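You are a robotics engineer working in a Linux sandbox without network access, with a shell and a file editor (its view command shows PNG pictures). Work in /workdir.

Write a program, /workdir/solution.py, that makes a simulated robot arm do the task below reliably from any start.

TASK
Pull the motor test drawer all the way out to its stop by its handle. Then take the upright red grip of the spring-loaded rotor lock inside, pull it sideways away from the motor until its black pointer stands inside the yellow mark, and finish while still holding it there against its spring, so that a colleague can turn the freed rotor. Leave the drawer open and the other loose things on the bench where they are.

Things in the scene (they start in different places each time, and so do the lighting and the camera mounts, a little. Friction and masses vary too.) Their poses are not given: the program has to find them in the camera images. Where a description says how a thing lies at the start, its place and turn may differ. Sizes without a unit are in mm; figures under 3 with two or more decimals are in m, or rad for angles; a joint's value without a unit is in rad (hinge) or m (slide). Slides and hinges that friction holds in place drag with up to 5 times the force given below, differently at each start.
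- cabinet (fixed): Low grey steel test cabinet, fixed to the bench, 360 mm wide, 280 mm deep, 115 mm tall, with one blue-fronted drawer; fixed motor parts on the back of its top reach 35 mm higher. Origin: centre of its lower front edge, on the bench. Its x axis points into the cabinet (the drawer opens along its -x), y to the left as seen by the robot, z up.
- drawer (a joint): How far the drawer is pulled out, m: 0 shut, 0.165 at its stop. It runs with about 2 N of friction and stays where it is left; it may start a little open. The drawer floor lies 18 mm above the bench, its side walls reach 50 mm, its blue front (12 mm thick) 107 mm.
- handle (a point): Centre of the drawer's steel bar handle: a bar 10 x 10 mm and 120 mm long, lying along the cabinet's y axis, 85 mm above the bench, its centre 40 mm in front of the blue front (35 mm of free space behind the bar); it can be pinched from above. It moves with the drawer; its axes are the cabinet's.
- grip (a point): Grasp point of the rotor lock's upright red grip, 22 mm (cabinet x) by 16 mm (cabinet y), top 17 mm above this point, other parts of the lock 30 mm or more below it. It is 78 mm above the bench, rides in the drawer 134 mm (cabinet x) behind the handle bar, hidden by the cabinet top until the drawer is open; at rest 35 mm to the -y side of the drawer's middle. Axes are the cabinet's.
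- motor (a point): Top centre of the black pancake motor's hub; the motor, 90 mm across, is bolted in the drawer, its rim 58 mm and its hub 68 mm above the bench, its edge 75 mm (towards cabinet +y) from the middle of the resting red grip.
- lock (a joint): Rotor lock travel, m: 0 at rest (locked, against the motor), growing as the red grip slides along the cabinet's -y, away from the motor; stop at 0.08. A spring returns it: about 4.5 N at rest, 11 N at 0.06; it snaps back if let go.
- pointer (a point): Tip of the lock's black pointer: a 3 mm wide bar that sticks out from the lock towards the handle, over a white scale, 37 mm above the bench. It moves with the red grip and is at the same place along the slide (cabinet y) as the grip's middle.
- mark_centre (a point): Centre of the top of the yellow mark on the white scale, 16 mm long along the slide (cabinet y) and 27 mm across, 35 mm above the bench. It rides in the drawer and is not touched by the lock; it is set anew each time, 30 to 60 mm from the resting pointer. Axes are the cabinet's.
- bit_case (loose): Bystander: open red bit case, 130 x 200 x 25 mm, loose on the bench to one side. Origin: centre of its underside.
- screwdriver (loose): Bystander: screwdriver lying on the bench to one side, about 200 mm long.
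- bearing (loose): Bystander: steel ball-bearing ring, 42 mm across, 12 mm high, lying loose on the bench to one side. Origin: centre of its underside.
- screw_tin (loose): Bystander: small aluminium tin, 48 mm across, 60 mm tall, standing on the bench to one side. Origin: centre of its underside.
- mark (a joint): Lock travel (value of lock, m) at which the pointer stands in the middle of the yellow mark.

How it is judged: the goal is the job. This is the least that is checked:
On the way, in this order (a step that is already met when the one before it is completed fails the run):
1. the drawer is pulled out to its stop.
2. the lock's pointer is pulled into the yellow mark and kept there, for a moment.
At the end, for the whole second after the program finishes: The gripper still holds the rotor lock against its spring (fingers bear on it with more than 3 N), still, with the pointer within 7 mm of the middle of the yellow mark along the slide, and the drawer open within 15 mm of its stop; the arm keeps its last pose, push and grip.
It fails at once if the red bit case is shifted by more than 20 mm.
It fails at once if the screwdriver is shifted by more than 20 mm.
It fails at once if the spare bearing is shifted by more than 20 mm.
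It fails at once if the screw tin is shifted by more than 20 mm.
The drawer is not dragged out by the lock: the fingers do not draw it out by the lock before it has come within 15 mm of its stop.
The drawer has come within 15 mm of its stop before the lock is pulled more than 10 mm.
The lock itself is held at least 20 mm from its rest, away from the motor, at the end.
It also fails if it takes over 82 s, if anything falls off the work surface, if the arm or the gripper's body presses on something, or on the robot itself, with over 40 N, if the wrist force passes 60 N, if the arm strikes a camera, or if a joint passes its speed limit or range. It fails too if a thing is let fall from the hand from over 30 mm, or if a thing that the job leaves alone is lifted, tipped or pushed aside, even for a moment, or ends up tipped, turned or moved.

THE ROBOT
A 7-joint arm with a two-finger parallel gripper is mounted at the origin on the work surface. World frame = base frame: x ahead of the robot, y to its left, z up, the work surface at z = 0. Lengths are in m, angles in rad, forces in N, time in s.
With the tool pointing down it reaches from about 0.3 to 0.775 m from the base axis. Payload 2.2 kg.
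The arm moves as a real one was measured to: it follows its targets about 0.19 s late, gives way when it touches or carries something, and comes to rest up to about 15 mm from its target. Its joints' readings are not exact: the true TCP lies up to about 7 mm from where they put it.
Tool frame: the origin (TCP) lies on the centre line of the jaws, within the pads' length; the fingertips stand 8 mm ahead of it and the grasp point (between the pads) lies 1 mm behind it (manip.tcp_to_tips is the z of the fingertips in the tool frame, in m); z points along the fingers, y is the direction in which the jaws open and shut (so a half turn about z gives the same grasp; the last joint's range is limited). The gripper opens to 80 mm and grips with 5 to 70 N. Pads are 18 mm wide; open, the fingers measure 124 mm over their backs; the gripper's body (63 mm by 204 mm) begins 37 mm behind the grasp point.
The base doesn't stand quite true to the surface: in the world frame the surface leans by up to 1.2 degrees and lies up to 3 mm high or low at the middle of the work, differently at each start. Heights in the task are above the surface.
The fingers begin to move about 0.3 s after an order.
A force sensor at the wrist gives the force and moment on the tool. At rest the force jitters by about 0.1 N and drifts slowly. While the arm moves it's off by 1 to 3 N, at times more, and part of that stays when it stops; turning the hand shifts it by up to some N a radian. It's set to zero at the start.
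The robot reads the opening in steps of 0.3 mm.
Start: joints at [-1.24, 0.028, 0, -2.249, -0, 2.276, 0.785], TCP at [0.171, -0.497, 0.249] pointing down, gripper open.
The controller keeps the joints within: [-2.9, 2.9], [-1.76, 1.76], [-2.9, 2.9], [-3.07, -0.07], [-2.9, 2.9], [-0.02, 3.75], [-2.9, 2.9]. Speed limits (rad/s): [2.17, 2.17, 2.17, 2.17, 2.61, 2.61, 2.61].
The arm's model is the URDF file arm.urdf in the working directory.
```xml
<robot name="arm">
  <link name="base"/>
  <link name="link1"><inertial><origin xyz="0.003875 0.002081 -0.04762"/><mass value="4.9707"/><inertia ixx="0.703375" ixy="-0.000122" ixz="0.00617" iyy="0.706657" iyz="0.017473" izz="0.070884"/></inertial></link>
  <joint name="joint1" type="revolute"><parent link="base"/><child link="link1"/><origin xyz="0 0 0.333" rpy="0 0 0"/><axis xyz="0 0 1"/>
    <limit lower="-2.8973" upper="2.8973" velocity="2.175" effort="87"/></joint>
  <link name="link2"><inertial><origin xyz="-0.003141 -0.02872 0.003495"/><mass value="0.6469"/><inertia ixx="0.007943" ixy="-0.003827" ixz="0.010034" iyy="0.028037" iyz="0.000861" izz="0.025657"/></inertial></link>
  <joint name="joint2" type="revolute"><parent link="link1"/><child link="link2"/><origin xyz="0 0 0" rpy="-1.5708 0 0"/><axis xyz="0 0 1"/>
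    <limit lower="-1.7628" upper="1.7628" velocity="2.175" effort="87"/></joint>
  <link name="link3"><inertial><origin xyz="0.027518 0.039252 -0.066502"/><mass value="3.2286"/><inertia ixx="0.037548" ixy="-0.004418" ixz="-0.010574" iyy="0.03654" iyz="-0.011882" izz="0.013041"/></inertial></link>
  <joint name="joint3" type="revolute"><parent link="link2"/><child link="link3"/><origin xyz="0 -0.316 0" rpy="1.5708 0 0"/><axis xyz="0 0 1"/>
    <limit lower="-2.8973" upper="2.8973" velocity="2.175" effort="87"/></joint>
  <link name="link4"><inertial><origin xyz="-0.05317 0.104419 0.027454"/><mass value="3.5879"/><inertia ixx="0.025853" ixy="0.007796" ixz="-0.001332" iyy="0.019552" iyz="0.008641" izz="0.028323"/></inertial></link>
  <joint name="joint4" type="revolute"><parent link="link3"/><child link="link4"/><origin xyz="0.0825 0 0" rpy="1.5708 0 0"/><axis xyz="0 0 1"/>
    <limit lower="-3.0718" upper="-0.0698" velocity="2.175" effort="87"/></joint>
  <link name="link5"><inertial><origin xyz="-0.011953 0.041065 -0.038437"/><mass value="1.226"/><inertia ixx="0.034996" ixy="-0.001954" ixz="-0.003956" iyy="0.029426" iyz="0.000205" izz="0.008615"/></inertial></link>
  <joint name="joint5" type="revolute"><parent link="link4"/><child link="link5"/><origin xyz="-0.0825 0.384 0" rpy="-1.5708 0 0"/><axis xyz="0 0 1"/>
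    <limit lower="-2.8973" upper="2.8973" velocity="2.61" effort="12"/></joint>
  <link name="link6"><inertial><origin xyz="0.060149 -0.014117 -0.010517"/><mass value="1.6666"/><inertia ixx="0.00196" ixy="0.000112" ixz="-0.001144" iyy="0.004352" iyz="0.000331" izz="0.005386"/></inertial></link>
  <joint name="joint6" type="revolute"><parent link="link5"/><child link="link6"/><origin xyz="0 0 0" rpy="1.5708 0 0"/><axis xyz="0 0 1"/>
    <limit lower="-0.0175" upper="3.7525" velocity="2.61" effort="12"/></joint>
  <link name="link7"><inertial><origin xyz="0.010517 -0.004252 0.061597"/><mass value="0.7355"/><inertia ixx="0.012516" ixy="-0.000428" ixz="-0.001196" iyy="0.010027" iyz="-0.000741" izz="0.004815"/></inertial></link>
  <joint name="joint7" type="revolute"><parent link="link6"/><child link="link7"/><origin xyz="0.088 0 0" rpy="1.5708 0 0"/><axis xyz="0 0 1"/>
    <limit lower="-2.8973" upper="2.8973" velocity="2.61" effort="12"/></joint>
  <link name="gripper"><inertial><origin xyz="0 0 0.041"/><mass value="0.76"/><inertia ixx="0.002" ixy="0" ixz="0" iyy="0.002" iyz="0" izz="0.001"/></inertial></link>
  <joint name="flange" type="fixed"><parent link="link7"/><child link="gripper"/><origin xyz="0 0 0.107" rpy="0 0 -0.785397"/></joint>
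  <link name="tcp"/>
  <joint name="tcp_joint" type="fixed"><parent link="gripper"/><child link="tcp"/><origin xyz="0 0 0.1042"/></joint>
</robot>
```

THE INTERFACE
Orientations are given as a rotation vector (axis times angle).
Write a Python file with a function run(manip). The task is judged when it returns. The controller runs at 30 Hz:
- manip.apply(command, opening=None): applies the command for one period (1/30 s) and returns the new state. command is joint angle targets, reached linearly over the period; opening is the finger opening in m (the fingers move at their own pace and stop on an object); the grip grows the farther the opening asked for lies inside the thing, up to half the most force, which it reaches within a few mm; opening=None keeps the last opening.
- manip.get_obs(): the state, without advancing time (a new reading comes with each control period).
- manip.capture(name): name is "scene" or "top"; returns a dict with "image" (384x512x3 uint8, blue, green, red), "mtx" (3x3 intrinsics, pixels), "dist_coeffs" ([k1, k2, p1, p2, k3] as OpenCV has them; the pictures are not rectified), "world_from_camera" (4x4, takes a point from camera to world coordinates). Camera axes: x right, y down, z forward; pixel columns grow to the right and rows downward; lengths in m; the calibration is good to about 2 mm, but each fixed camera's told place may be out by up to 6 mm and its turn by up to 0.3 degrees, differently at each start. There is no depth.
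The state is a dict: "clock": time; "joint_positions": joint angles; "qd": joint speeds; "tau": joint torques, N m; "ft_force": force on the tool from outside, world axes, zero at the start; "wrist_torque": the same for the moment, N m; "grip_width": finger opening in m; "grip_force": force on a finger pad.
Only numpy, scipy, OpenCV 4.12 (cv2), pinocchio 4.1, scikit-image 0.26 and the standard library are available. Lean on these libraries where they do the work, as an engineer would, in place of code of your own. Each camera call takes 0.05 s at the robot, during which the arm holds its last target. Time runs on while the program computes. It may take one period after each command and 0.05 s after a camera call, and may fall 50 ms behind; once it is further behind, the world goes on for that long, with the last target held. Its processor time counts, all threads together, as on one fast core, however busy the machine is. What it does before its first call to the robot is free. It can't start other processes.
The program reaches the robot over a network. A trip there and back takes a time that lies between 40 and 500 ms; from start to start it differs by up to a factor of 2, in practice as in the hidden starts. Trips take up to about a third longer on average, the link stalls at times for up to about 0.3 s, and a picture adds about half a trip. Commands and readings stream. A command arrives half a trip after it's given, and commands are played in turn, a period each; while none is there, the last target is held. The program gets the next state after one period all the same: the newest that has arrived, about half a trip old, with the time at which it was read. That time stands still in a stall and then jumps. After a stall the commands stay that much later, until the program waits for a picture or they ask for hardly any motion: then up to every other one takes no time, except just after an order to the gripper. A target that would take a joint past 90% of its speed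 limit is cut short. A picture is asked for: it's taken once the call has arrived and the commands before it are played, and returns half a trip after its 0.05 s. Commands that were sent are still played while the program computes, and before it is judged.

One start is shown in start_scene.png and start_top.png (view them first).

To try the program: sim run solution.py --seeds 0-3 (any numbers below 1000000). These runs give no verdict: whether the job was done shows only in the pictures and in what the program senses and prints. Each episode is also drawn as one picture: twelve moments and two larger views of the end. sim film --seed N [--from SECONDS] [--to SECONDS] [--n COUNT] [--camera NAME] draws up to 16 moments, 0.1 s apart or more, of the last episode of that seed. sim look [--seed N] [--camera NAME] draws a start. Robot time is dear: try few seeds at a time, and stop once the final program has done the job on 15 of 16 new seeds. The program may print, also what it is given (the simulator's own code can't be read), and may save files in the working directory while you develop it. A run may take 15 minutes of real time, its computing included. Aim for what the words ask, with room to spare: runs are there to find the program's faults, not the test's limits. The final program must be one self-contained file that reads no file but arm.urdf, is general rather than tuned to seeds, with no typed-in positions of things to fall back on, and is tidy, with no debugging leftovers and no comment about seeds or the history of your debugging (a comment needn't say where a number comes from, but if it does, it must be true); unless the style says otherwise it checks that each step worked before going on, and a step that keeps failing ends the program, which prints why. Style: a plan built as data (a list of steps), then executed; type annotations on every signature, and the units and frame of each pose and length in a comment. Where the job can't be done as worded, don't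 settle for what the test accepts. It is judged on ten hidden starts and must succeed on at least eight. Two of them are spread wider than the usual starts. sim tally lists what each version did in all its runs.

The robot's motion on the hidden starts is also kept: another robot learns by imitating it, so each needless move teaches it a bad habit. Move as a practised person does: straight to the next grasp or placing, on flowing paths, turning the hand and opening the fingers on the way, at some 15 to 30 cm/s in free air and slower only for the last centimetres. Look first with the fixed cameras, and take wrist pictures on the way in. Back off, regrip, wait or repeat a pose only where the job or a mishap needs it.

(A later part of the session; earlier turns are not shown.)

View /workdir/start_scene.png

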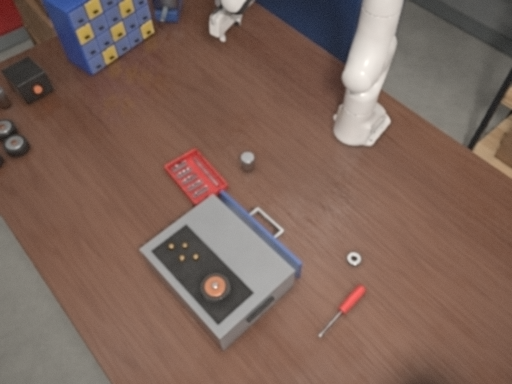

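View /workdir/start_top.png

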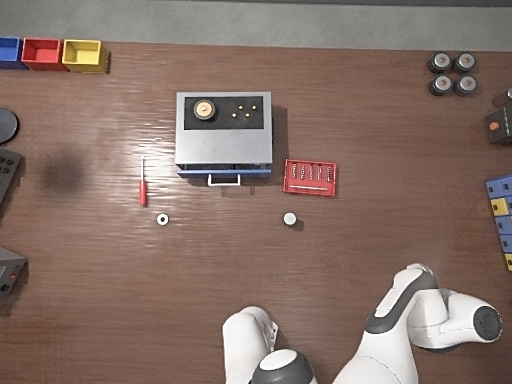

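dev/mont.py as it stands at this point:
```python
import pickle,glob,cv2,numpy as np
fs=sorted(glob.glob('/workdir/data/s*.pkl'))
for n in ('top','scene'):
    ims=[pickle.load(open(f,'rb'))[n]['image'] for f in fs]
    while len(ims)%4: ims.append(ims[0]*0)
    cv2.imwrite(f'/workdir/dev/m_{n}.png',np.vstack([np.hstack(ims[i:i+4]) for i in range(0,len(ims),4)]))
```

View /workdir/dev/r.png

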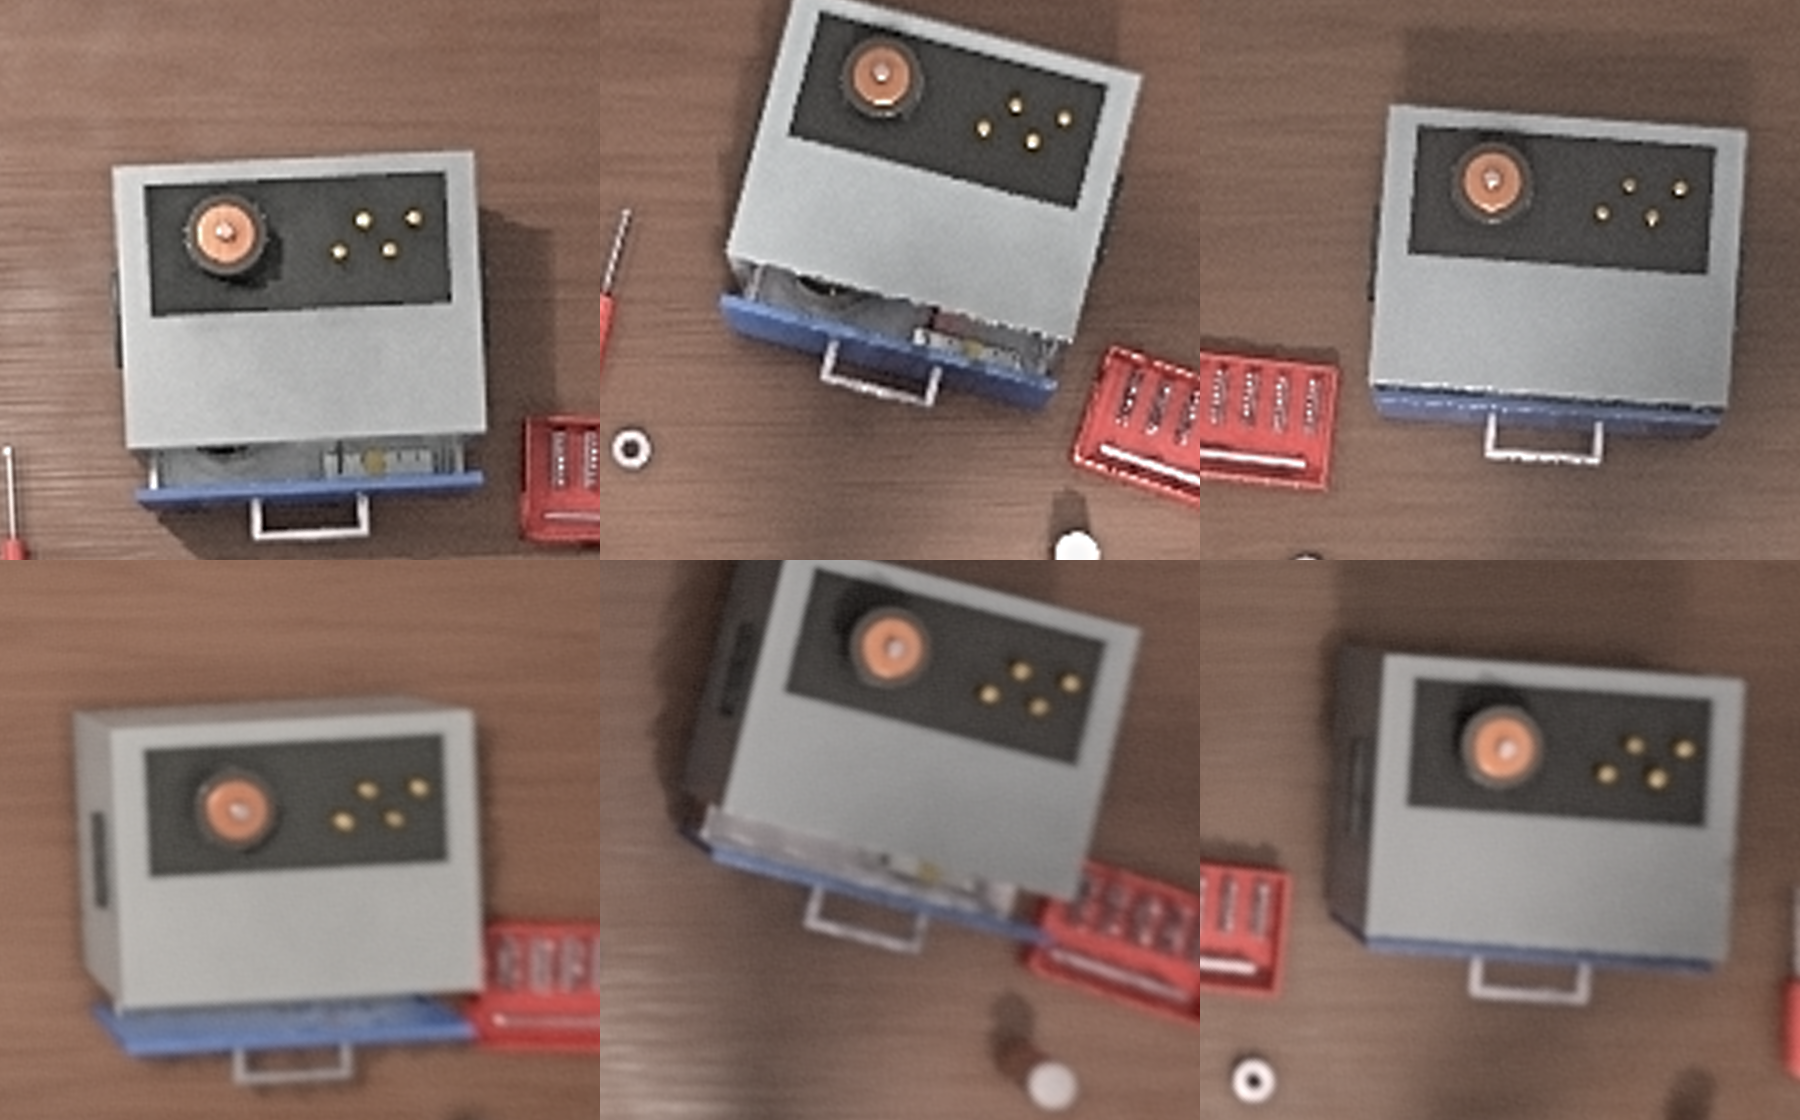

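```bash
cd /workdir; cat > dev/vis.py <<'E'
import cv2, numpy as np
from dataclasses import dataclass
from scipy.ndimage import map_coordinates, gaussian_filter1d
from scipy.optimize import least_squares
from scipy.spatial.transform import Rotation
cv2.setNumThreads(1)
TOP_Z=0.115
def pose(p,r):
    T=np.eye(4); T[:3,:3]=Rotation.from_rotvec(r).as_matrix(); T[:3,3]=p; return T
def tf(T,P): return P@T[:3,:3].T+T[:3,3]
def project(shot,cam_from,P):
    p=tf(cam_from,P); xy=p[...,:2]/p[...,2:]; r2=(xy**2).sum(-1,keepdims=True); xy=xy*(1+shot['dist_coeffs'][0]*r2)
    return xy*np.diag(shot['mtx'])[:2]+shot['mtx'][:2,2]
def sample(shot,cam_from,P):
    uv=project(shot,cam_from,P).astype(np.float32)
    return cv2.remap(shot['image'].astype(np.float32),uv[...,0],uv[...,1],cv2.INTER_CUBIC,borderMode=cv2.BORDER_REPLICATE)
def grid(xs,ys,z):
    X,Y=np.meshgrid(xs,ys,indexing='ij'); return np.stack([X,Y,np.full_like(X,z)],-1)
MAT=[0.130,0.260,-0.150,0.150]
def coarse(shot):
    step=0.006
    xs=np.arange(0.25,1.2,step); ys=np.arange(-0.62,0.62,step)
    im=sample(shot,np.linalg.inv(shot['world_from_camera']),grid(xs,ys,TOP_Z))
    f=im[...,0]-0.5*np.maximum(im[...,2]-im[...,0],0)
    f=np.ascontiguousarray(f)
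    o=np.arange(-40,41)*step; P=grid(o,o,0)
    best=(-1,)
    for yaw in np.radians(np.arange(-45,46,3)):
        L=tf(pose([0.14,0,0],[0,0,-yaw]),P); x,y=L[...,0],L[...,1]
        top=(x>0)&(x<0.28)&(abs(y)<0.18); mat=(x>MAT[0])&(x<MAT[1])&(abs(y)<MAT[3])
        t=(top&~mat).astype(np.float32)
        r=cv2.matchTemplate(f,t,cv2.TM_CCOEFF_NORMED); _,s,_,(j,i)=cv2.minMaxLoc(r)
        if s>best[0]: best=(s,xs[i+40]-0.14*np.cos(yaw),ys[j+40]-0.14*np.sin(yaw),yaw)
    return best
def rect_edges(x0,x1,y0,y1,z,n=16):
    P=[];N=[]
    for x,s in((x0,-1),(x1,1)):
        for y in np.linspace(y0+.012,y1-.012,n): P.append([x,y,z]);N.append([s,0,0])
    for y,s in((y0,-1),(y1,1)):
        for x in np.linspace(x0+.012,x1-.012,n): P.append([x,y,z]);N.append([0,s,0])
    return np.array(P),np.array(N,float)
def edges():
    P1,N1=rect_edges(0,.28,-.18,.18,TOP_Z); P2,N2=rect_edges(*MAT,TOP_Z+.002)
    return np.vstack([P1,P2]),np.vstack([N1,-N2])
def measure(shot,C,P,N,reach):
    s=np.arange(-reach,reach+1e-6,0.0005); Tn=np.cross(N,[0,0,1.])
    pr=sum(sample(shot,C,P[:,None]+Tn[:,None]*t+N[:,None]*s[None,:,None])[...,:2].mean(-1) for t in(-.004,0,.004))/3
    g=-gaussian_filter1d(pr,3,axis=1,order=1,mode='nearest')
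    k=g.argmax(1); ok=(k>0)&(k<len(s)-1)&(g.max(1)>1.0)
    return s[k],ok,g.max(1)
def fit(shots,x0):
    P,N=edges(); p=np.zeros(18); p[[0,1,5]]=x0
    W=[s['world_from_camera'] for s in shots]
    def cams(p):
        T=pose(p[:3],p[3:6]); return T,[np.linalg.inv(w@pose(p[6+6*i:9+6*i],p[9+6*i:12+6*i]))@T for i,w in enumerate(W)]
    sig=np.array([1,1,.004,.012,.012,1]+([.003]*3+[.0025]*3)*2)
    for reach in(.016,.008,.005):
        T,C=cams(p); obs=[]
        for s,c in zip(shots,C):
            d,ok,_=measure(s,c,P,N,reach); Q=(P+N*d[:,None])[ok]
            uv=project(s,c,Q); t=project(s,c,Q+np.cross(N[ok],[0,0,.01]))-uv; n=t[:,::-1]*[1,-1]; n/=np.linalg.norm(n,axis=1)[:,None]
            obs.append((P[ok],uv,n))
        def res(p):
            T,C=cams(p)
            r=np.concatenate([((project(s,c,o[0])-o[1])*o[2]).sum(1) for s,c,o in zip(shots,C,obs)])/0.3
            r=np.sign(r)*np.sqrt(np.log1p(r*r))
            return np.r_[r*.5,p/sig]
        p=least_squares(res,p,method='lm',x_scale=.003,max_nfev=200,ftol=1e-3).x
    T,C=cams(p); return p,T,C
E
cat > dev/t1.py <<'E'
import pickle,glob,time,sys; sys.path.insert(0,'dev')
from vis import *
np.set_printoptions(precision=1,suppress=True,linewidth=200)
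A=[];ims=[]
for f in sorted(glob.glob('data/s*.pkl')):
    d=pickle.load(open(f,'rb')); sh=[d['top'],d['scene']]
    t=time.time(); b=coarse(sh[0]); t1=time.time(); p,T,C=fit(sh,b[1:]); print('%.2f'%b[0],np.array(b[1:])*1000,p*1000,'%.2f %.2f'%(t1-t,time.time()-t1))
    P,N=edges(); A.append([[np.median(x) for x in measure(s,c,P,N,.005)[0].reshape(8,-1)] for s,c in zip(sh,C)])
    ims.append(np.vstack([sample(s,c,grid(np.arange(.02,-.13,-.001),np.arange(.1,-.1,-.001),.09)) for s,c in zip(sh,C)]))
A=np.array(A)*1000; print(A.mean(0),A.std(0))
cv2.imwrite('dev/r.png',cv2.resize(np.vstack([np.hstack(ims[:5]),np.hstack(ims[5:10])]),None,fx=1.6,fy=1.6))
E
python3 dev/t1.py
```

View /workdir/dev/r.png

```text
0.86 [582.8 213.8 261.8] [588.5 209.4  -3.1   5.5  15.  268.9   1.4  -2.2  -0.8   1.6   1.    0.5   2.5  -0.6  -0.4   0.1   1.6   0. ] 0.05 0.08
0.86 [ 656.9   77.3 -314.2] [ 647.1   74.1    3.3    7.4    2.3 -293.9   -0.     2.5    0.1   -2.1   -0.1   -0.3   -1.9    2.1    0.4   -1.9   -2.1    0.4] 0.03 0.09
0.87 [ 570.8 -133.8 -261.8] [ 570.  -130.1   -1.     9.7    2.2 -246.9   -2.2    1.5    0.2   -1.4   -1.6   -0.4   -2.6   -1.1   -0.4    1.2   -2.8    0.5] 0.03 0.09
0.84 [542.2  -9.3  52.4] [541.3  -5.5   0.1   0.6  -9.4  49.6  -0.8  -0.2   0.6  -0.3  -0.5  -0.7  -0.3  -0.9  -0.    0.7   0.1   0.6] 0.03 0.07
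0.87 [ 678.8    4.2 -261.8] [ 683.2    2.3   -2.5   -7.1   11.  -254.2   -0.8   -0.4   -2.     0.8   -0.4   -1.2   -0.4   -0.1    0.9   -0.5    0.4    0.8] 0.03 0.08
0.84 [ 561.7   67.9 -157.1] [ 562.8   61.3   -0.3    8.1    5.7 -132.7    0.2   -0.8   -1.7    0.7    0.3   -0.8    0.5    0.7    1.5   -0.8    0.7    0.7] 0.02 0.05
0.87 [584.2 -48.7 -52.4] [588.6 -45.8   0.9  -2.1   8.8 -72.2  -1.   -2.2  -0.5   1.8  -0.7  -0.1   0.9  -1.2   2.2   0.9   1.    0.2] 0.02 0.05
0.83 [ 615.7  -40.1 -157.1] [ 611.6  -37.8    1.    10.1   -3.8 -165.2   -0.9    0.8   -0.6   -0.8   -0.5    0.3   -1.2    0.5    0.9   -0.3   -1.5   -0.2] 0.02 0.04
0.87 [585.7  72.1 157.1] [590.7  69.4  -1.   -2.9   2.1 170.2  -0.2  -1.2  -0.1   1.1  -0.1  -0.1   0.7  -1.    0.3   0.8   0.9   0. ] 0.02 0.05
0.83 [ 615.7 -143.9  157.1] [ 615.2 -141.8   -0.6   -2.9   14.8  164.8   -1.6    1.7   -0.9   -0.9   -1.3   -0.6   -2.4    0.1    0.4   -0.4   -2.1    0.5] 0.02 0.04
[[ 0.2 -0.1 -0.1  0.1  0.1 -0.3  0.1  0.3]
 [ 0.6  0.4  1.   0.9  0.8  1.4  1.5  1.1]] [[0.7 0.3 0.2 0.4 0.4 0.2 0.3 0.2]
 [0.6 0.3 0.5 0.4 0.3 0.5 0.5 0.5]]
[ WARN:0@1.527] global loadsave.cpp:1063 imwrite_ Unsupported depth image for selected encoder is fallbacked to CV_8U.
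```

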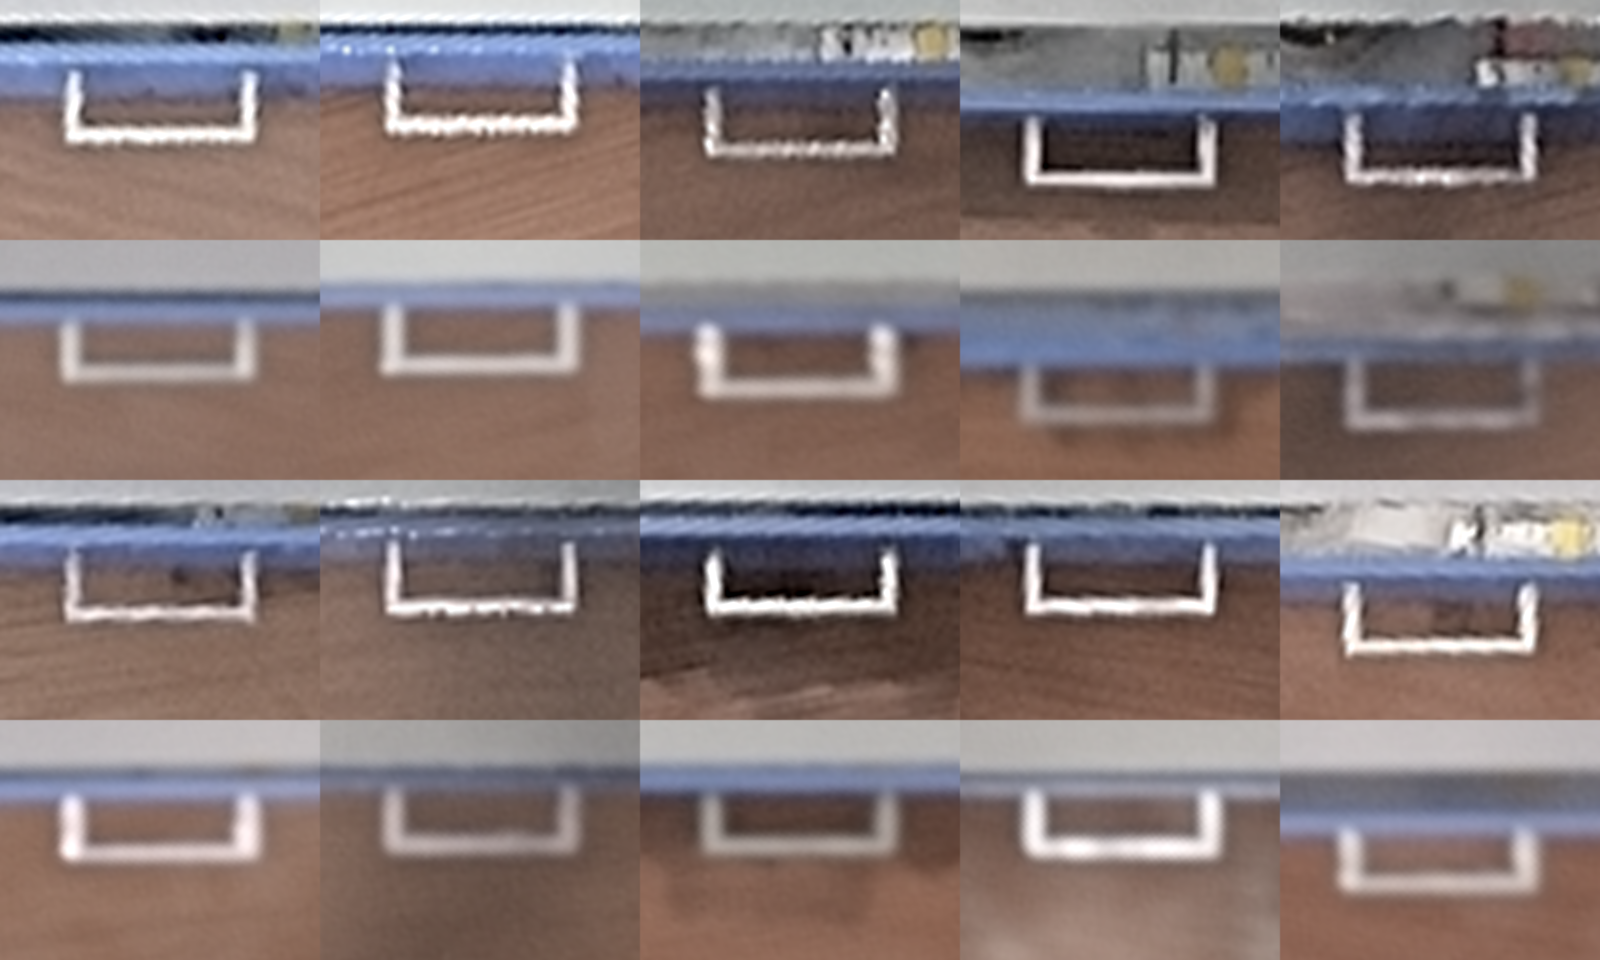

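```bash
cd /workdir; cat > dev/ident.py <<'E'
import numpy as np, pinocchio as pin, pickle, time
from scipy.spatial.transform import Rotation as R, Slerp
m=pin.buildModelFromUrdf('arm.urdf'); D=m.createData(); F=m.getFrameId('tcp')
def fk(q):
    pin.framesForwardKinematics(m,D,q); return D.oMf[F].homogeneous.copy()
def ik(q,p,Rm):
    q=q.copy()
    for _ in range(4):
        T=fk(q); J=pin.computeFrameJacobian(m,D,q,F,pin.LOCAL_WORLD_ALIGNED)
        e=np.r_[p-T[:3,3],pin.log3(Rm@T[:3,:3].T)]
        Ji=np.linalg.pinv(J); n=np.zeros(7); n[2]=-q[2]*.5
        q+=Ji@e+(np.eye(7)-Ji@J)@n
    return q
def run(manip):
    o=manip.get_obs(); q=o['joint_positions'].copy(); log=[]
    def go(p,Rm,t,hold):
        nonlocal q
        T=fk(q); sl=Slerp([0,1],R.from_matrix([T[:3,:3],Rm])); n=int(t*30)
        for i in range(n+int(hold*30)):
            s=min(1,(i+1)/n); s=s**3*(10-15*s+6*s*s)
            q=ik(q,T[:3,3]+(np.array(p)-T[:3,3])*s,sl(s).as_matrix()); log.append((q.copy(),manip.apply(q)))
    A=(R.from_euler('z',-90,degrees=True)*R.from_euler('x',180,degrees=True)).as_matrix()
    B=R.from_euler('x',180,degrees=True).as_matrix()
    go([.55,0,.27],A,3,1.5); go([.55,0,.2],A,1,1.2); go([.39,0,.2],A,1.5,1.2); go([.5,-.03,.2],B,1.5,1.2); go([.5,-.08,.2],B,1.2,1.2)
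    for k in range(1,5): go([.5,-.08+.003*k,.2],B,.3,.7)
    pickle.dump(log,open(f'/workdir/data/id{time.time():.3f}.pkl','wb'))
E
sim run dev/ident.py --seeds 0-1
cat > dev/pid.py <<'E'
import sys,glob; sys.path.insert(0,'dev')
from ident import *
np.set_printoptions(precision=1,suppress=True,linewidth=220)
for f in sorted(glob.glob('data/id*')):
    L=pickle.load(open(f,'rb'))
    for i in range(0,len(L),7):
        q,o=L[i]; print(i,'%.2f'%(o['clock']-i/30),fk(q)[:3,3]*1e3,(fk(o['joint_positions'])-fk(q))[:3,3]*1e3,(o['joint_positions']-q)*1e3,o['ft_force'])
E
python3 dev/pid.py; python3 -c "import matplotlib"
```

```text
seed 0: ran (19.92 s)
  peaks (forces smoothed over 0.04 s; joint_speed as a share of its limit): {'wrist_N': 0.72, 'joint_speed': 0.75}
seed 1: ran (19.89 s)
  peaks (forces smoothed over 0.04 s; joint_speed as a share of its limit): {'wrist_N': 0.68, 'joint_speed': 0.75}
seed 0 drawn, picture: /workdir/pics/film_12_0.png
seed 1 drawn, picture: /workdir/pics/film_12_1.png
2 run
0 0.00 [ 170.8 -496.9  250.1] [-0. -0. -0.] [-0.1  0.   0.1  0.  -0.  -0.  -0. ] [0. 0. 0.]
7 -0.08 [ 173.1 -493.8  250.2] [-2.3 -3.  -0.1] [-5.7  6.  -0.4  7.2  0.  -1.2 -8.1] [-0.1  0.  -0. ]
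14 -0.07 [ 184.2 -479.2  250.8] [-13.2 -17.5  -0.7] [-33.7  34.2  -1.7  40.5   0.1  -6.3 -47.8] [-0.3 -0.1  0.2]
21 -0.07 [ 207.8 -448.3  252. ] [-32.5 -46.9  -2. ] [ -90.1   89.9   -3.8  104.1   -0.1  -14.1 -132.8] [-0.6  0.1 -0.2]
28 -0.08 [ 244.2 -400.6  253.9] [-54.5 -82.7  -4.9] [-168.8  150.8   -4.8  165.2   -0.8  -19.1 -236. ] [ 0.  -1.7 -0.1]
35 -0.07 [ 291.2 -339.1  256.4] [ -71.2 -109.9   -6.7] [-251.8  169.    -2.1  174.    -2.1  -17.  -335.4] [-0.3 -0.5 -0.3]
42 -0.07 [ 344.6 -269.1  259.2] [ -84.5 -130.3   -6.9] [-333.   134.4    2.8  128.6   -3.1   -9.5 -427.9] [-1.4 -0.2 -0.5]
49 -0.08 [ 399.6 -197.1  262.1] [ -91.2 -139.    -6.6] [-379.7   48.7   10.3   35.7   -2.6   -0.2 -477.8] [-0.4  0.8  0.5]
56 -0.08 [ 450.8 -130.   264.8] [ -88.9 -132.3   -5.5] [-362.2  -54.2   17.2  -72.2   -1.2   12.1 -454.4] [-2.   0.9 -0.8]
63 -0.07 [493.6 -73.9 267. ] [ -81.1 -106.2   -4.1] [-282.4 -137.7   20.7 -164.8   -0.2   29.7 -359. ] [1.5 0.9 0.2]
70 -0.06 [524.7 -33.2 268.7] [-66.4 -77.7   1.4] [-196.7 -167.3   23.3 -195.5    0.2   49.2 -252.7] [1.4 1.1 0.8]
77 -0.07 [542.7  -9.5 269.6] [-46.7 -50.8   2. ] [-127.6 -137.    24.5 -167.3    0.1   56.4 -162.8] [-0.3  0.3 -0.4]
84 -0.07 [549.4  -0.8 270. ] [-24.5 -23.6   1.4] [ -66.   -79.7   21.  -101.9    0.    44.5  -83.7] [ 1.1  1.2 -1.2]
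91 -0.06 [550.  -0. 270.] [-7.7 -5.1  0.7] [-26.  -31.3  16.5 -42.8   0.   30.4 -32.6] [0.6 0.2 0.1]
98 -0.06 [550.  -0. 270.] [-1.4 -0.3  0.1] [-13.8 -12.   13.2 -19.3   0.   24.2 -17.4] [ 0.1 -0.1 -0.1]
105 -0.06 [550.  -0. 270.] [-0.5 -1.1  0.2] [-13.3  -9.5  11.3 -15.9   0.   22.7 -16.7] [ 0.  -0.1  0.1]
112 -0.07 [550.  -0. 270.] [-0.5 -1.2  0.2] [-13.3  -9.5  11.  -15.7   0.   22.6 -16.7] [ 0.  0. -0.]
119 -0.07 [550.  -0. 270.] [-0.5 -1.2  0.2] [-13.3  -9.5  11.  -15.7   0.   22.5 -16.7] [-0.  -0.1 -0.1]
126 -0.07 [550.  -0. 270.] [-0.5 -1.2  0.2] [-13.3  -9.5  11.  -15.7   0.   22.6 -16.7] [ 0.  -0.1  0.2]
133 -0.06 [550.   0. 270.] [-0.5 -1.2  0.2] [-13.3  -9.5  11.  -15.7   0.   22.6 -16.7] [0.  0.  0.1]
140 -0.07 [550.   -0.  265.9] [-0.5 -1.2  4.3] [-13.3 -14.7  11.  -11.1   0.   12.7 -16.8] [ 0.1  0.1 -0. ]
147 -0.06 [550.    0.  243.6] [-0.5 -1.2 26.5] [-13.3 -45.1  11.   12.2   0.  -41.1 -16.8] [-0.1  0.1  0.2]
154 -0.08 [550.    0.  214.7] [-1.1 -1.2 50.8] [ -13.3  -81.2   11.    36.7    0.  -110.2  -16.8] [ 0.1 -0.5  0.1]
161 -0.07 [550.    0.  200.6] [-0.8 -1.1 43.6] [ -13.3  -67.7   11.    38.4    0.  -114.2  -16.7] [ 0.7 -0.7 -0. ]
168 -0.06 [550.   0. 200.] [-0.4 -1.1 12.6] [-13.3 -16.5  11.   18.7   0.  -49.4 -16.7] [0.1 0.1 0.1]
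175 -0.07 [550.  -0. 200.] [-0.1 -1.1  1.7] [-13.3   4.2  10.9  16.1   0.  -30.3 -16.7] [ 0.4 -0.2 -0.3]
182 -0.07 [550.   0. 200.] [ 0.1 -1.1  1.7] [-13.3   4.4  10.9  16.1   0.  -29.4 -16.7] [0.4 0.  0.1]
189 -0.06 [550.  -0. 200.] [ 0.1 -1.1  1.7] [-13.3   4.4  10.9  16.1   0.  -29.4 -16.7] [ 0.1  0.2 -0. ]
196 -0.06 [550.   0. 200.] [ 0.1 -1.1  1.7] [-13.3   4.4  10.9  16.1   0.  -29.4 -16.7] [0.1 0.2 0.2]
203 -0.07 [549.6   0.  200. ] [ 0.5 -1.1  1.7] [-13.3   5.5  10.9  17.7   0.  -29.8 -16.7] [0.2 0.  0. ]
210 -0.08 [537.8  -0.  200. ] [12.3 -1.1  1.7] [-13.3  35.9  10.9  60.3   0.  -42.1 -16.7] [ 0.1 -0.   0. ]
217 -0.06 [505.2  -0.  200. ] [44.5 -1.1  1.3] [-13.3 120.   10.9 173.2   0.  -71.7 -16.7] [0.2 0.3 0.5]
224 -0.07 [460.  -0. 200.] [79.3 -1.2 -3.5] [-13.3 223.1  10.8 287.5   0.  -87.9 -16.7] [0.6 0.3 0.8]
231 -0.07 [418.5  -0.  200. ] [89.  -1.2 -6. ] [-13.3 264.1  10.7 310.6   0.  -75.9 -16.7] [ 0.1 -0.  -0.5]
238 -0.07 [394.7  -0.  200. ] [68.  -1.3 -5.2] [-13.3 217.7  10.6 236.9   0.  -53.  -16.7] [0.4 0.2 0.7]
245 -0.07 [390.   0. 200.] [31.8 -1.4 -3.6] [-13.3 116.9  10.6 121.    0.  -38.4 -16.7] [-0.3  0.1  0.5]
252 -0.07 [390.   0. 200.] [ 8.9 -1.5 -1.6] [-13.3  43.9  10.6  47.4   0.  -33.  -16.7] [-0.2 -1.   0.4]
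259 -0.06 [390.  -0. 200.] [ 3.8 -1.5 -0.2] [-13.3  23.   10.6  29.3   0.  -31.  -16.7] [ 0.1 -0.1 -0.1]
266 -0.07 [390.   0. 200.] [ 3.8 -1.6 -0.2] [-13.3  22.7  10.4  29.    0.  -30.6 -16.7] [ 0.2 -0.  -0. ]
273 -0.07 [390.   0. 200.] [ 3.8 -1.6 -0.2] [-13.2  22.7  10.4  29.    0.  -30.5 -16.7] [0.2 0.  0.1]
280 -0.07 [390.   0. 200.] [ 3.8 -1.6 -0.2] [-13.3  22.7  10.4  29.    0.  -30.5 -16.7] [0.3 0.  0. ]
287 -0.12 [392.1  -0.6 200. ] [ 1.7 -1.  -0.2] [-12.9  16.2  11.6  22.5   0.5 -30.6  14.6] [ 0.2  0.  -0.1]
294 -0.06 [406.4  -4.5 200. ] [-12.5   2.9  -0.2] [ -6.2 -26.7  14.4 -21.4   1.4 -29.5 226.8] [-0.  0.  0.]
301 -0.07 [433.6 -11.9 200. ] [-39.   10.8   0.1] [  11.  -105.7   14.7 -107.4    0.9  -18.6  600.6] [-0.9  0.4 -0.7]
308 -0.06 [465.1 -20.5 200. ] [-61.4  17.4   4.1] [  29.7 -180.6    7.1 -187.7    0.2   -0.5  832.5] [-1.8  0.9 -0.2]
315 -0.06 [489.2 -27.1 200. ] [-59.5  18.4   7.8] [  36.9 -182.7   -2.  -193.5   -0.    15.7  786.2] [-1.1  1.9  0.3]
322 -0.07 [499.3 -29.8 200. ] [-38.5  12.2   7.3] [  24.3 -123.5   -2.9 -134.3    0.    23.6  504.9] [ 0.9 -1.2  1.9]
329 -0.07 [500. -30. 200.] [-13.2   5.2   4.3] [ 11.8 -50.7  -2.8 -56.5   0.   24.1 181.9] [ 0.8 -1.1 -0.2]
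336 -0.07 [500. -30. 200.] [-1.2  2.6  1.6] [  8.  -13.9  -2.8 -18.6   0.   24.1  42.5] [-0.5 -0.7  0.1]
343 -0.07 [500. -30. 200.] [0.6 2.5 1. ] [  8.   -8.   -2.8 -12.8   0.   24.1  18.8] [-0.8 -0.3 -0. ]
350 -0.07 [500. -30. 200.] [0.6 2.5 1. ] [  8.   -8.   -2.8 -12.8   0.   24.1  15.8] [-0.7 -0.1  0.1]
357 -0.08 [500. -30. 200.] [0.6 2.5 1. ] [  8.   -8.   -2.8 -12.8   0.   24.1  15.4] [-0.6 -0.2  0.1]
364 -0.07 [500.  -30.1 200. ] [0.6 2.6 1. ] [  8.1  -8.   -2.8 -12.8   0.   24.1  15.5] [-0.5 -0.3 -0. ]
371 -0.07 [500.  -35.2 200. ] [0.6 7.7 1. ] [ 17.6  -8.9  -2.1 -13.9  -0.   24.4  25.7] [-0.7 -0.1 -0.2]
378 -0.08 [500.  -49.8 200. ] [ 0.6 22.2  1. ] [ 45.7 -12.1  -1.4 -18.1  -0.1  25.4  54.1] [-0.6  0.2 -0.2]
385 -0.09 [500.  -67.4 200. ] [ 0.5 34.3  1.3] [ 69.4 -17.4  -1.5 -24.5  -0.1  27.1  77.1] [-0.7 -0.1  0.4]
392 -0.07 [500.  -78.2 200. ] [ 0.3 27.8  1.8] [ 58.1 -20.   -3.3 -26.5  -0.   27.9  64.8] [-0.6 -0.9  0.1]
399 -0.06 [500. -80. 200.] [ 0.2 11.   1.9] [ 26.  -15.5  -4.4 -20.5   0.   26.6  32.5] [-0.6 -0.3 -0.3]
406 -0.08 [500. -80. 200.] [0.3 3.  1.7] [ 10.4 -11.6  -4.4 -15.9   0.   25.7  17. ] [-0.7 -0.1  0.4]
413 -0.06 [500. -80. 200.] [0.6 2.3 1.5] [  9.  -10.3  -4.4 -14.7   0.   25.5  15.1] [-0.6 -0.2  0.1]
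420 -0.08 [500. -80. 200.] [0.6 2.2 1.6] [  9.  -10.4  -4.4 -14.7   0.   25.5  15. ] [-0.7 -0.1  0. ]
427 -0.07 [500. -80. 200.] [0.5 2.2 1.5] [  9.  -10.3  -4.4 -14.7   0.   25.4  15. ] [-0.6  0.   0.1]
434 -0.07 [500. -80. 200.] [0.6 2.2 1.6] [  9.  -10.4  -4.4 -14.7   0.   25.4  15. ] [-0.6 -0.1 -0. ]
441 -0.07 [500.  -77.2 200. ] [ 0.6 -0.5  1.6] [  3.9  -9.2  -4.7 -13.2   0.   25.1   9.6] [-0.6 -0.2  0. ]
448 -0.06 [500. -77. 200.] [ 0.5 -0.8  1.5] [  3.2  -9.1  -4.4 -13.1   0.   25.    9.1] [-0.6 -0.1  0. ]
455 -0.08 [500. -77. 200.] [ 0.5 -0.7  1.5] [  3.2  -9.1  -4.4 -13.1   0.   24.8   9.1] [-0.7  0.1  0.1]
462 -0.07 [500. -77. 200.] [ 0.5 -0.7  1.5] [  3.2  -9.1  -4.4 -13.1   0.   24.8   9.1] [-0.6 -0.   0.1]
469 -0.07 [500.  -75.2 200. ] [ 0.5 -2.6  1.5] [ -0.1  -8.4  -4.7 -12.2   0.   24.6   5.6] [-0.6 -0.1  0. ]
476 -0.07 [500. -74. 200.] [ 0.5 -3.7  1.5] [ -2.7  -8.   -4.4 -11.6   0.   24.4   3.3] [-0.7 -0.1 -0. ]
483 -0.07 [500. -74. 200.] [ 0.6 -2.4  1.5] [ -2.   -8.   -2.6 -11.6   0.   24.2   3.2] [-0.4 -0.1  0.2]
490 -0.07 [500. -74. 200.] [ 0.8 -1.7  1.5] [ -0.9  -8.   -2.3 -11.6   0.   24.2   3.3] [-0.6 -0.3  0.1]
497 -0.07 [500.  -73.4 200. ] [ 0.8 -2.4  1.5] [ -1.9  -7.7  -2.5 -11.3   0.   24.1   2. ] [-0.6 -0.2  0.1]
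504 -0.09 [500. -71. 200.] [ 0.7 -4.8  1.5] [ -6.7  -6.9  -2.3 -10.1   0.   23.8  -2.6] [-0.5 -0.1  0.1]
511 -0.06 [500. -71. 200.] [ 0.9 -3.5  1.5] [ -4.3  -6.9  -2.3 -10.1   0.   23.6  -2.6] [-0.8 -0.3  0.1]
518 -0.07 [500. -71. 200.] [ 1.1 -2.   1.5] [ -1.4  -6.9  -2.3 -10.1   0.   23.6  -2.6] [-0.5 -0.3  0.1]
525 -0.06 [500. -71. 200.] [ 1.1 -2.1  1.5] [ -1.4  -6.9  -2.3 -10.1   0.   23.6  -2.7] [-0.6 -0.2  0. ]
532 -0.06 [500. -68. 200.] [ 1.1 -5.   1.5] [-7.  -5.8 -2.4 -8.7  0.  23.3 -8.4] [-0.6 -0.3  0. ]
539 -0.07 [500. -68. 200.] [ 1.1 -4.6  1.5] [-6.5 -5.8 -2.3 -8.7  0.  23.2 -8.5] [-0.5 -0.1 -0. ]
546 -0.07 [500. -68. 200.] [ 1.4 -2.6  1.5] [-2.4 -5.8 -2.3 -8.7  0.  23.1 -8.5] [-0.5 -0.1  0.1]
553 -0.06 [500. -68. 200.] [ 1.4 -2.4  1.5] [-1.9 -5.8 -2.3 -8.7  0.  23.1 -8.5] [-0.5 -0.1  0.2]
0 0.00 [ 170.7 -496.9  250.1] [-0. -0. -0.] [-0.1  0.   0.1  0.  -0.  -0.  -0. ] [0. 0. 0.]
7 -0.03 [ 173.  -493.9  250.2] [-2.3 -3.  -0.1] [-5.7  6.  -0.4  7.2  0.  -1.2 -8.1] [-0.  -0.1 -0.1]
14 -0.03 [ 184.1 -479.3  250.8] [-12.8 -17.4  -0.7] [-32.9  34.2  -1.7  40.6   0.1  -6.3 -47.8] [-0.3  0.  -0. ]
21 -0.04 [ 207.7 -448.3  252. ] [-29.7 -45.4  -2.1] [ -84.3   89.    -3.7  102.7   -0.1  -14.1 -125.8] [-0.2 -0.4 -0.3]
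28 -0.03 [ 244.1 -400.7  253.9] [-45.8 -73.3  -5. ] [-147.9  137.3   -3.   148.8   -0.8  -19.1 -207.5] [-0.4 -0.2 -0.1]
35 -0.03 [ 291.1 -339.2  256.4] [-59.  -95.1  -5.9] [-218.4  147.4    0.   150.8   -2.1  -17.1 -290.9] [-1.5 -0.1 -0.7]
42 -0.03 [ 344.6 -269.1  259.2] [ -67.4 -108.2   -5.8] [-279.1  108.6    5.5  102.7   -3.1   -9.5 -358.2] [1.  0.5 1.3]
49 -0.03 [ 399.5 -197.1  262.1] [ -70.3 -110.6   -5.2] [-304.8   29.1   12.6   18.3   -2.6   -0.2 -383.6] [-1.1  2.3 -1.7]
56 -0.03 [ 450.8 -130.   264.8] [ -68.8 -102.2   -4.4] [-281.5  -56.7   17.5  -72.4   -1.2   12.1 -354.8] [0.5 0.9 2.7]
63 -0.04 [493.6 -73.9 267. ] [-68.5 -85.7  -1.9] [-229.9 -132.    20.8 -153.8   -0.2   29.7 -293.4] [-1.4  0.9  0.4]
70 -0.03 [524.7 -33.2 268.7] [-54.3 -61.3   2.3] [-157.7 -146.3   23.4 -170.8    0.2   49.1 -202.3] [1.5 0.9 0.6]
77 -0.06 [542.7  -9.5 269.6] [-39.6 -41.6   2. ] [-107.2 -119.4   23.7 -146.7    0.1   52.8 -136.5] [0.  1.6 0.8]
84 -0.04 [549.4  -0.8 270. ] [-18.5 -16.6   1.2] [-50.7 -62.7  19.5 -81.1   0.   39.7 -64.3] [-0.3  0.2  1.5]
91 -0.03 [550.  -0. 270.] [-5.  -2.6  0.5] [-20.2 -23.2  15.4 -32.9   0.   27.9 -25.4] [-0.4  0.1  0. ]
98 -0.03 [550.   0. 270.] [-0.8 -0.4  0.1] [-13.2 -10.3  12.5 -17.2   0.   23.5 -16.8] [ 0.2  0.2 -0.2]
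105 -0.04 [550.   0. 270.] [-0.5 -1.2  0.2] [-13.2  -9.5  11.1 -15.8   0.   22.7 -16.8] [-0.1 -0.1  0.2]
112 -0.04 [550.   0. 270.] [-0.5 -1.2  0.2] [-13.2  -9.5  11.  -15.7   0.   22.6 -16.8] [-0.1  0.   0.1]
119 -0.04 [550.  -0. 270.] [-0.5 -1.2  0.2] [-13.2  -9.5  11.  -15.7   0.   22.6 -16.8] [-0.   0.   0.1]
126 -0.04 [550.   0. 270.] [-0.5 -1.2  0.2] [-13.2  -9.5  11.  -15.7   0.   22.6 -16.8] [-0.1  0.1  0.1]
133 -0.04 [550.   0. 270.] [-0.5 -1.2  0.2] [-13.2  -9.5  11.  -15.7   0.   22.6 -16.8] [-0.1  0.1  0. ]
140 -0.03 [550.   -0.  265.9] [-0.5 -1.2  4.3] [-13.2 -14.7  11.  -11.1   0.   12.8 -16.7] [-0.   0.2 -0. ]
147 -0.05 [550.    0.  243.6] [-0.5 -1.2 26.3] [-13.2 -44.8  11.   12.2   0.  -41.1 -16.8] [0.1 0.2 0.3]
154 -0.04 [550.    0.  214.7] [-1.6 -1.2 46.6] [ -13.2  -73.5   11.    36.7    0.  -110.   -16.7] [-0.6  0.3  0.8]
161 -0.06 [550.    0.  200.6] [-0.6 -1.1 36.9] [-13.2 -56.9  11.   33.9   0.  -99.7 -16.7] [-0.6 -0.1  0.2]
168 -0.03 [550.   0. 200.] [-0.4 -1.1  7.7] [-13.2  -7.6  11.   16.9   0.  -40.3 -16.7] [ 1.3  0.4 -0.1]
175 -0.06 [550.  -0. 200.] [-0.1 -1.1  1.6] [-13.2   4.5  10.9  16.1   0.  -30.2 -16.7] [-0.3  0.2 -0.1]
182 -0.05 [550.   0. 200.] [ 0.1 -1.1  1.7] [-13.2   4.5  10.9  16.2   0.  -29.4 -16.7] [-0.1  0.1  0.1]
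189 -0.03 [550.  -0. 200.] [ 0.1 -1.1  1.7] [-13.2   4.5  10.9  16.2   0.  -29.4 -16.7] [-0.2  0.   0.1]
196 -0.04 [550.   0. 200.] [ 0.1 -1.1  1.7] [-13.2   4.5  10.9  16.2   0.  -29.4 -16.7] [-0.2  0.   0. ]
203 -0.04 [549.6   0.  200. ] [ 0.5 -1.1  1.7] [-13.2   5.6  10.9  17.7   0.  -29.9 -16.7] [-0.1 -0.1  0.3]
210 -0.04 [537.8  -0.  200. ] [12.3 -1.1  1.7] [-13.2  36.   10.9  60.4   0.  -42.1 -16.7] [-0.2  0.1  0.2]
217 -0.04 [505.2  -0.  200. ] [43.8 -1.1  0.6] [-13.2 119.7  10.9 170.8   0.  -70.2 -16.7] [0.  0.3 0.1]
224 -0.03 [460.  -0. 200.] [72.3 -1.2 -4.7] [-13.2 208.   10.8 263.    0.  -80.3 -16.7] [0.7 0.  0.3]
231 -0.03 [418.5  -0.  200. ] [76.9 -1.2 -5.9] [-13.2 233.2  10.6 270.    0.  -67.7 -16.7] [-0.2 -1.9 -0.1]
238 -0.03 [394.7  -0.  200. ] [55.1 -1.3 -4.8] [-13.2 182.6  10.6 195.7   0.  -47.5 -16.7] [-0.6  0.   0.4]
245 -0.03 [390.   0. 200.] [23.1 -1.4 -3.1] [-13.2  90.4  10.6  93.3   0.  -36.2 -16.7] [-0.2  0.2 -0. ]
252 -0.04 [390.   0. 200.] [ 6.4 -1.5 -1.1] [-13.2  34.5  10.6  38.9   0.  -32.3 -16.7] [-0.7 -0.1 -0. ]
259 -0.03 [390.  -0. 200.] [ 3.8 -1.5 -0.2] [-13.2  22.7  10.5  29.    0.  -30.8 -16.7] [-0.1  0.2 -0.1]
266 -0.04 [390.   0. 200.] [ 3.8 -1.6 -0.2] [-13.2  22.7  10.4  29.    0.  -30.6 -16.7] [-0.1  0.   0.1]
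273 -0.06 [390.   0. 200.] [ 3.8 -1.6 -0.2] [-13.2  22.7  10.4  29.    0.  -30.6 -16.7] [-0.1  0.1  0.1]
280 -0.04 [390.   0. 200.] [ 3.8 -1.6 -0.2] [-13.2  22.7  10.4  29.    0.  -30.6 -16.7] [-0.2  0.2  0.1]
287 -0.04 [392.1  -0.6 200. ] [ 1.7 -1.  -0.2] [-12.9  16.2  11.5  22.5   0.5 -30.6  14.6] [-0.1 -0.   0. ]
294 -0.03 [406.4  -4.5 200. ] [-12.4   3.   -0.1] [ -5.9 -26.7  14.4 -21.4   1.4 -28.9 226.7] [-0.  -0.   0.3]
301 -0.04 [433.6 -11.9 200. ] [-37.7  10.4   0.9] [  11.  -105.5   13.8 -105.6    0.9  -16.   538.7] [-0.4  0.4 -0.8]
308 -0.04 [465.1 -20.5 200. ] [-53.6  15.9   5.9] [  29.6 -163.9    3.4 -165.9    0.2   -0.5  703.3] [ 0.3 -0.1  1.3]
315 -0.04 [489.2 -27.1 200. ] [-48.   15.2   8.1] [  30.8 -151.5   -2.5 -159.1   -0.    15.7  623.5] [ 0.4 -0.1  1. ]
322 -0.04 [499.3 -29.8 200. ] [-26.9   8.9   6.3] [ 18.2 -90.6  -2.9 -98.8   0.   23.6 353.3] [ 0.2 -1.1  0.2]
329 -0.04 [500. -30. 200.] [-6.7  3.6  3.1] [  9.3 -31.3  -2.9 -36.2   0.   24.1 104.5] [1.  0.3 0.4]
336 -0.03 [500. -30. 200.] [0.2 2.6 1. ] [  8.   -9.1  -2.9 -14.    0.   24.1  26.5] [ 0.3  0.2 -0. ]
343 -0.03 [500. -30. 200.] [0.6 2.5 1. ] [  8.   -8.   -2.9 -12.8   0.   24.1  16.7] [0.2 0.3 0.1]
350 -0.05 [500. -30. 200.] [0.6 2.5 1. ] [  8.   -8.   -2.9 -12.8   0.   24.1  15.5] [ 0.1  0.4 -0. ]
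357 -0.04 [500. -30. 200.] [0.6 2.5 1. ] [  8.   -8.   -2.8 -12.8   0.   24.1  15.4] [0.1 0.4 0.1]
364 -0.04 [500.  -30.1 200. ] [0.6 2.6 1. ] [  8.2  -8.   -2.8 -12.8   0.   24.1  15.5] [0.2 0.3 0.1]
371 -0.03 [500.  -35.2 200. ] [0.6 7.7 1. ] [ 17.6  -8.9  -2.1 -13.9  -0.1  24.4  25.7] [0.1 0.2 0.1]
378 -0.04 [500.  -49.8 200. ] [ 0.6 21.5  1.1] [ 44.3 -12.1  -1.4 -18.1  -0.1  25.4  52.3] [0.4 0.6 0.3]
385 -0.03 [500.  -67.4 200. ] [ 0.4 29.   1.5] [ 59.1 -17.3  -1.6 -23.9  -0.1  27.1  66.8] [0.3 0.5 0.2]
392 -0.03 [500.  -78.2 200. ] [ 0.2 21.7  1.9] [ 46.3 -18.6  -3.7 -24.6  -0.   27.5  53. ] [-0.2  0.4  0.8]
399 -0.05 [500. -80. 200.] [0.2 8.7 1.8] [ 21.5 -14.5  -4.4 -19.4   0.   26.4  28.2] [0.8 0.8 0.3]
406 -0.03 [500. -80. 200.] [0.4 2.3 1.6] [  9.1 -10.8  -4.4 -15.2   0.   25.6  15.5] [0.1 0.4 0.2]
413 -0.04 [500. -80. 200.] [0.5 2.2 1.5] [  9.  -10.3  -4.4 -14.8   0.   25.5  15. ] [0.2 0.6 0.1]
420 -0.03 [500. -80. 200.] [0.5 2.3 1.5] [  9.  -10.3  -4.4 -14.7   0.   25.5  15. ] [0.1 0.5 0. ]
427 -0.03 [500. -80. 200.] [0.5 2.2 1.5] [  9.  -10.3  -4.4 -14.7   0.   25.5  15. ] [0.3 0.6 0.1]
434 -0.03 [500. -80. 200.] [0.5 2.3 1.5] [  9.  -10.3  -4.4 -14.7   0.   25.5  15. ] [ 0.2  0.6 -0. ]
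441 -0.04 [500.  -77.2 200. ] [ 0.5 -0.5  1.5] [  3.9  -9.2  -4.7 -13.3   0.   25.1   9.6] [0.2 0.6 0. ]
448 -0.03 [500. -77. 200.] [ 0.5 -0.7  1.5] [  3.2  -9.1  -4.4 -13.1   0.   24.9   9.1] [0.2 0.6 0. ]
455 -0.03 [500. -77. 200.] [ 0.5 -0.7  1.5] [  3.2  -9.1  -4.4 -13.1   0.   24.8   9.1] [0.2 0.6 0.2]
462 -0.04 [500. -77. 200.] [ 0.5 -0.7  1.5] [  3.2  -9.1  -4.4 -13.1   0.   24.8   9.1] [0.2 0.6 0.1]
469 -0.10 [500.  -75.2 200. ] [ 0.5 -2.5  1.5] [ -0.   -8.4  -4.7 -12.2   0.   24.6   5.6] [0.2 0.6 0. ]
476 -0.03 [500. -74. 200.] [ 0.5 -3.7  1.5] [ -2.7  -8.   -4.3 -11.6   0.   24.4   3.3] [0.2 0.4 0.1]
483 -0.03 [500. -74. 200.] [ 0.7 -2.2  1.5] [ -1.6  -8.   -2.4 -11.6   0.   24.2   3.3] [-0.1  0.3 -0.1]
490 -0.03 [500. -74. 200.] [ 0.8 -1.7  1.5] [ -0.9  -8.   -2.3 -11.6   0.   24.2   3.3] [0.1 0.4 0.1]
497 -0.04 [500.  -73.4 200. ] [ 0.7 -2.4  1.5] [ -1.9  -7.7  -2.5 -11.3   0.   24.1   2. ] [0.1 0.4 0. ]
504 -0.04 [500. -71. 200.] [ 0.7 -4.7  1.5] [ -6.7  -6.8  -2.3 -10.1   0.   23.8  -2.6] [0.  0.3 0.1]
511 -0.06 [500. -71. 200.] [ 0.9 -3.2  1.5] [ -3.7  -6.8  -2.3 -10.1  -0.   23.7  -2.6] [-0.1  0.3  0.2]
518 -0.03 [500. -71. 200.] [ 1.1 -2.   1.5] [ -1.3  -6.8  -2.3 -10.1   0.   23.7  -2.6] [0.2 0.3 0.2]
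525 -0.04 [500. -71. 200.] [ 1.1 -2.1  1.5] [ -1.4  -6.8  -2.3 -10.1   0.   23.6  -2.7] [0.2 0.4 0.1]
532 -0.04 [500. -68. 200.] [ 1.1 -5.   1.5] [-7.  -5.8 -2.4 -8.7  0.  23.3 -8.4] [0.2 0.6 0. ]
539 -0.04 [500. -68. 200.] [ 1.2 -4.1  1.5] [-5.4 -5.8 -2.3 -8.7  0.  23.2 -8.5] [0.2 0.5 0.1]
546 -0.03 [500. -68. 200.] [ 1.4 -2.4  1.5] [-2.  -5.8 -2.3 -8.7  0.  23.1 -8.5] [0.1 0.4 0.1]
553 -0.05 [500. -68. 200.] [ 1.5 -2.4  1.5] [-1.9 -5.8 -2.3 -8.7  0.  23.1 -8.5] [0.1 0.5 0.1]
Traceback (most recent call last):
  File "<string>", line 1, in <module>
    import matplotlib
ModuleNotFoundError: No module named 'matplotlib'
```

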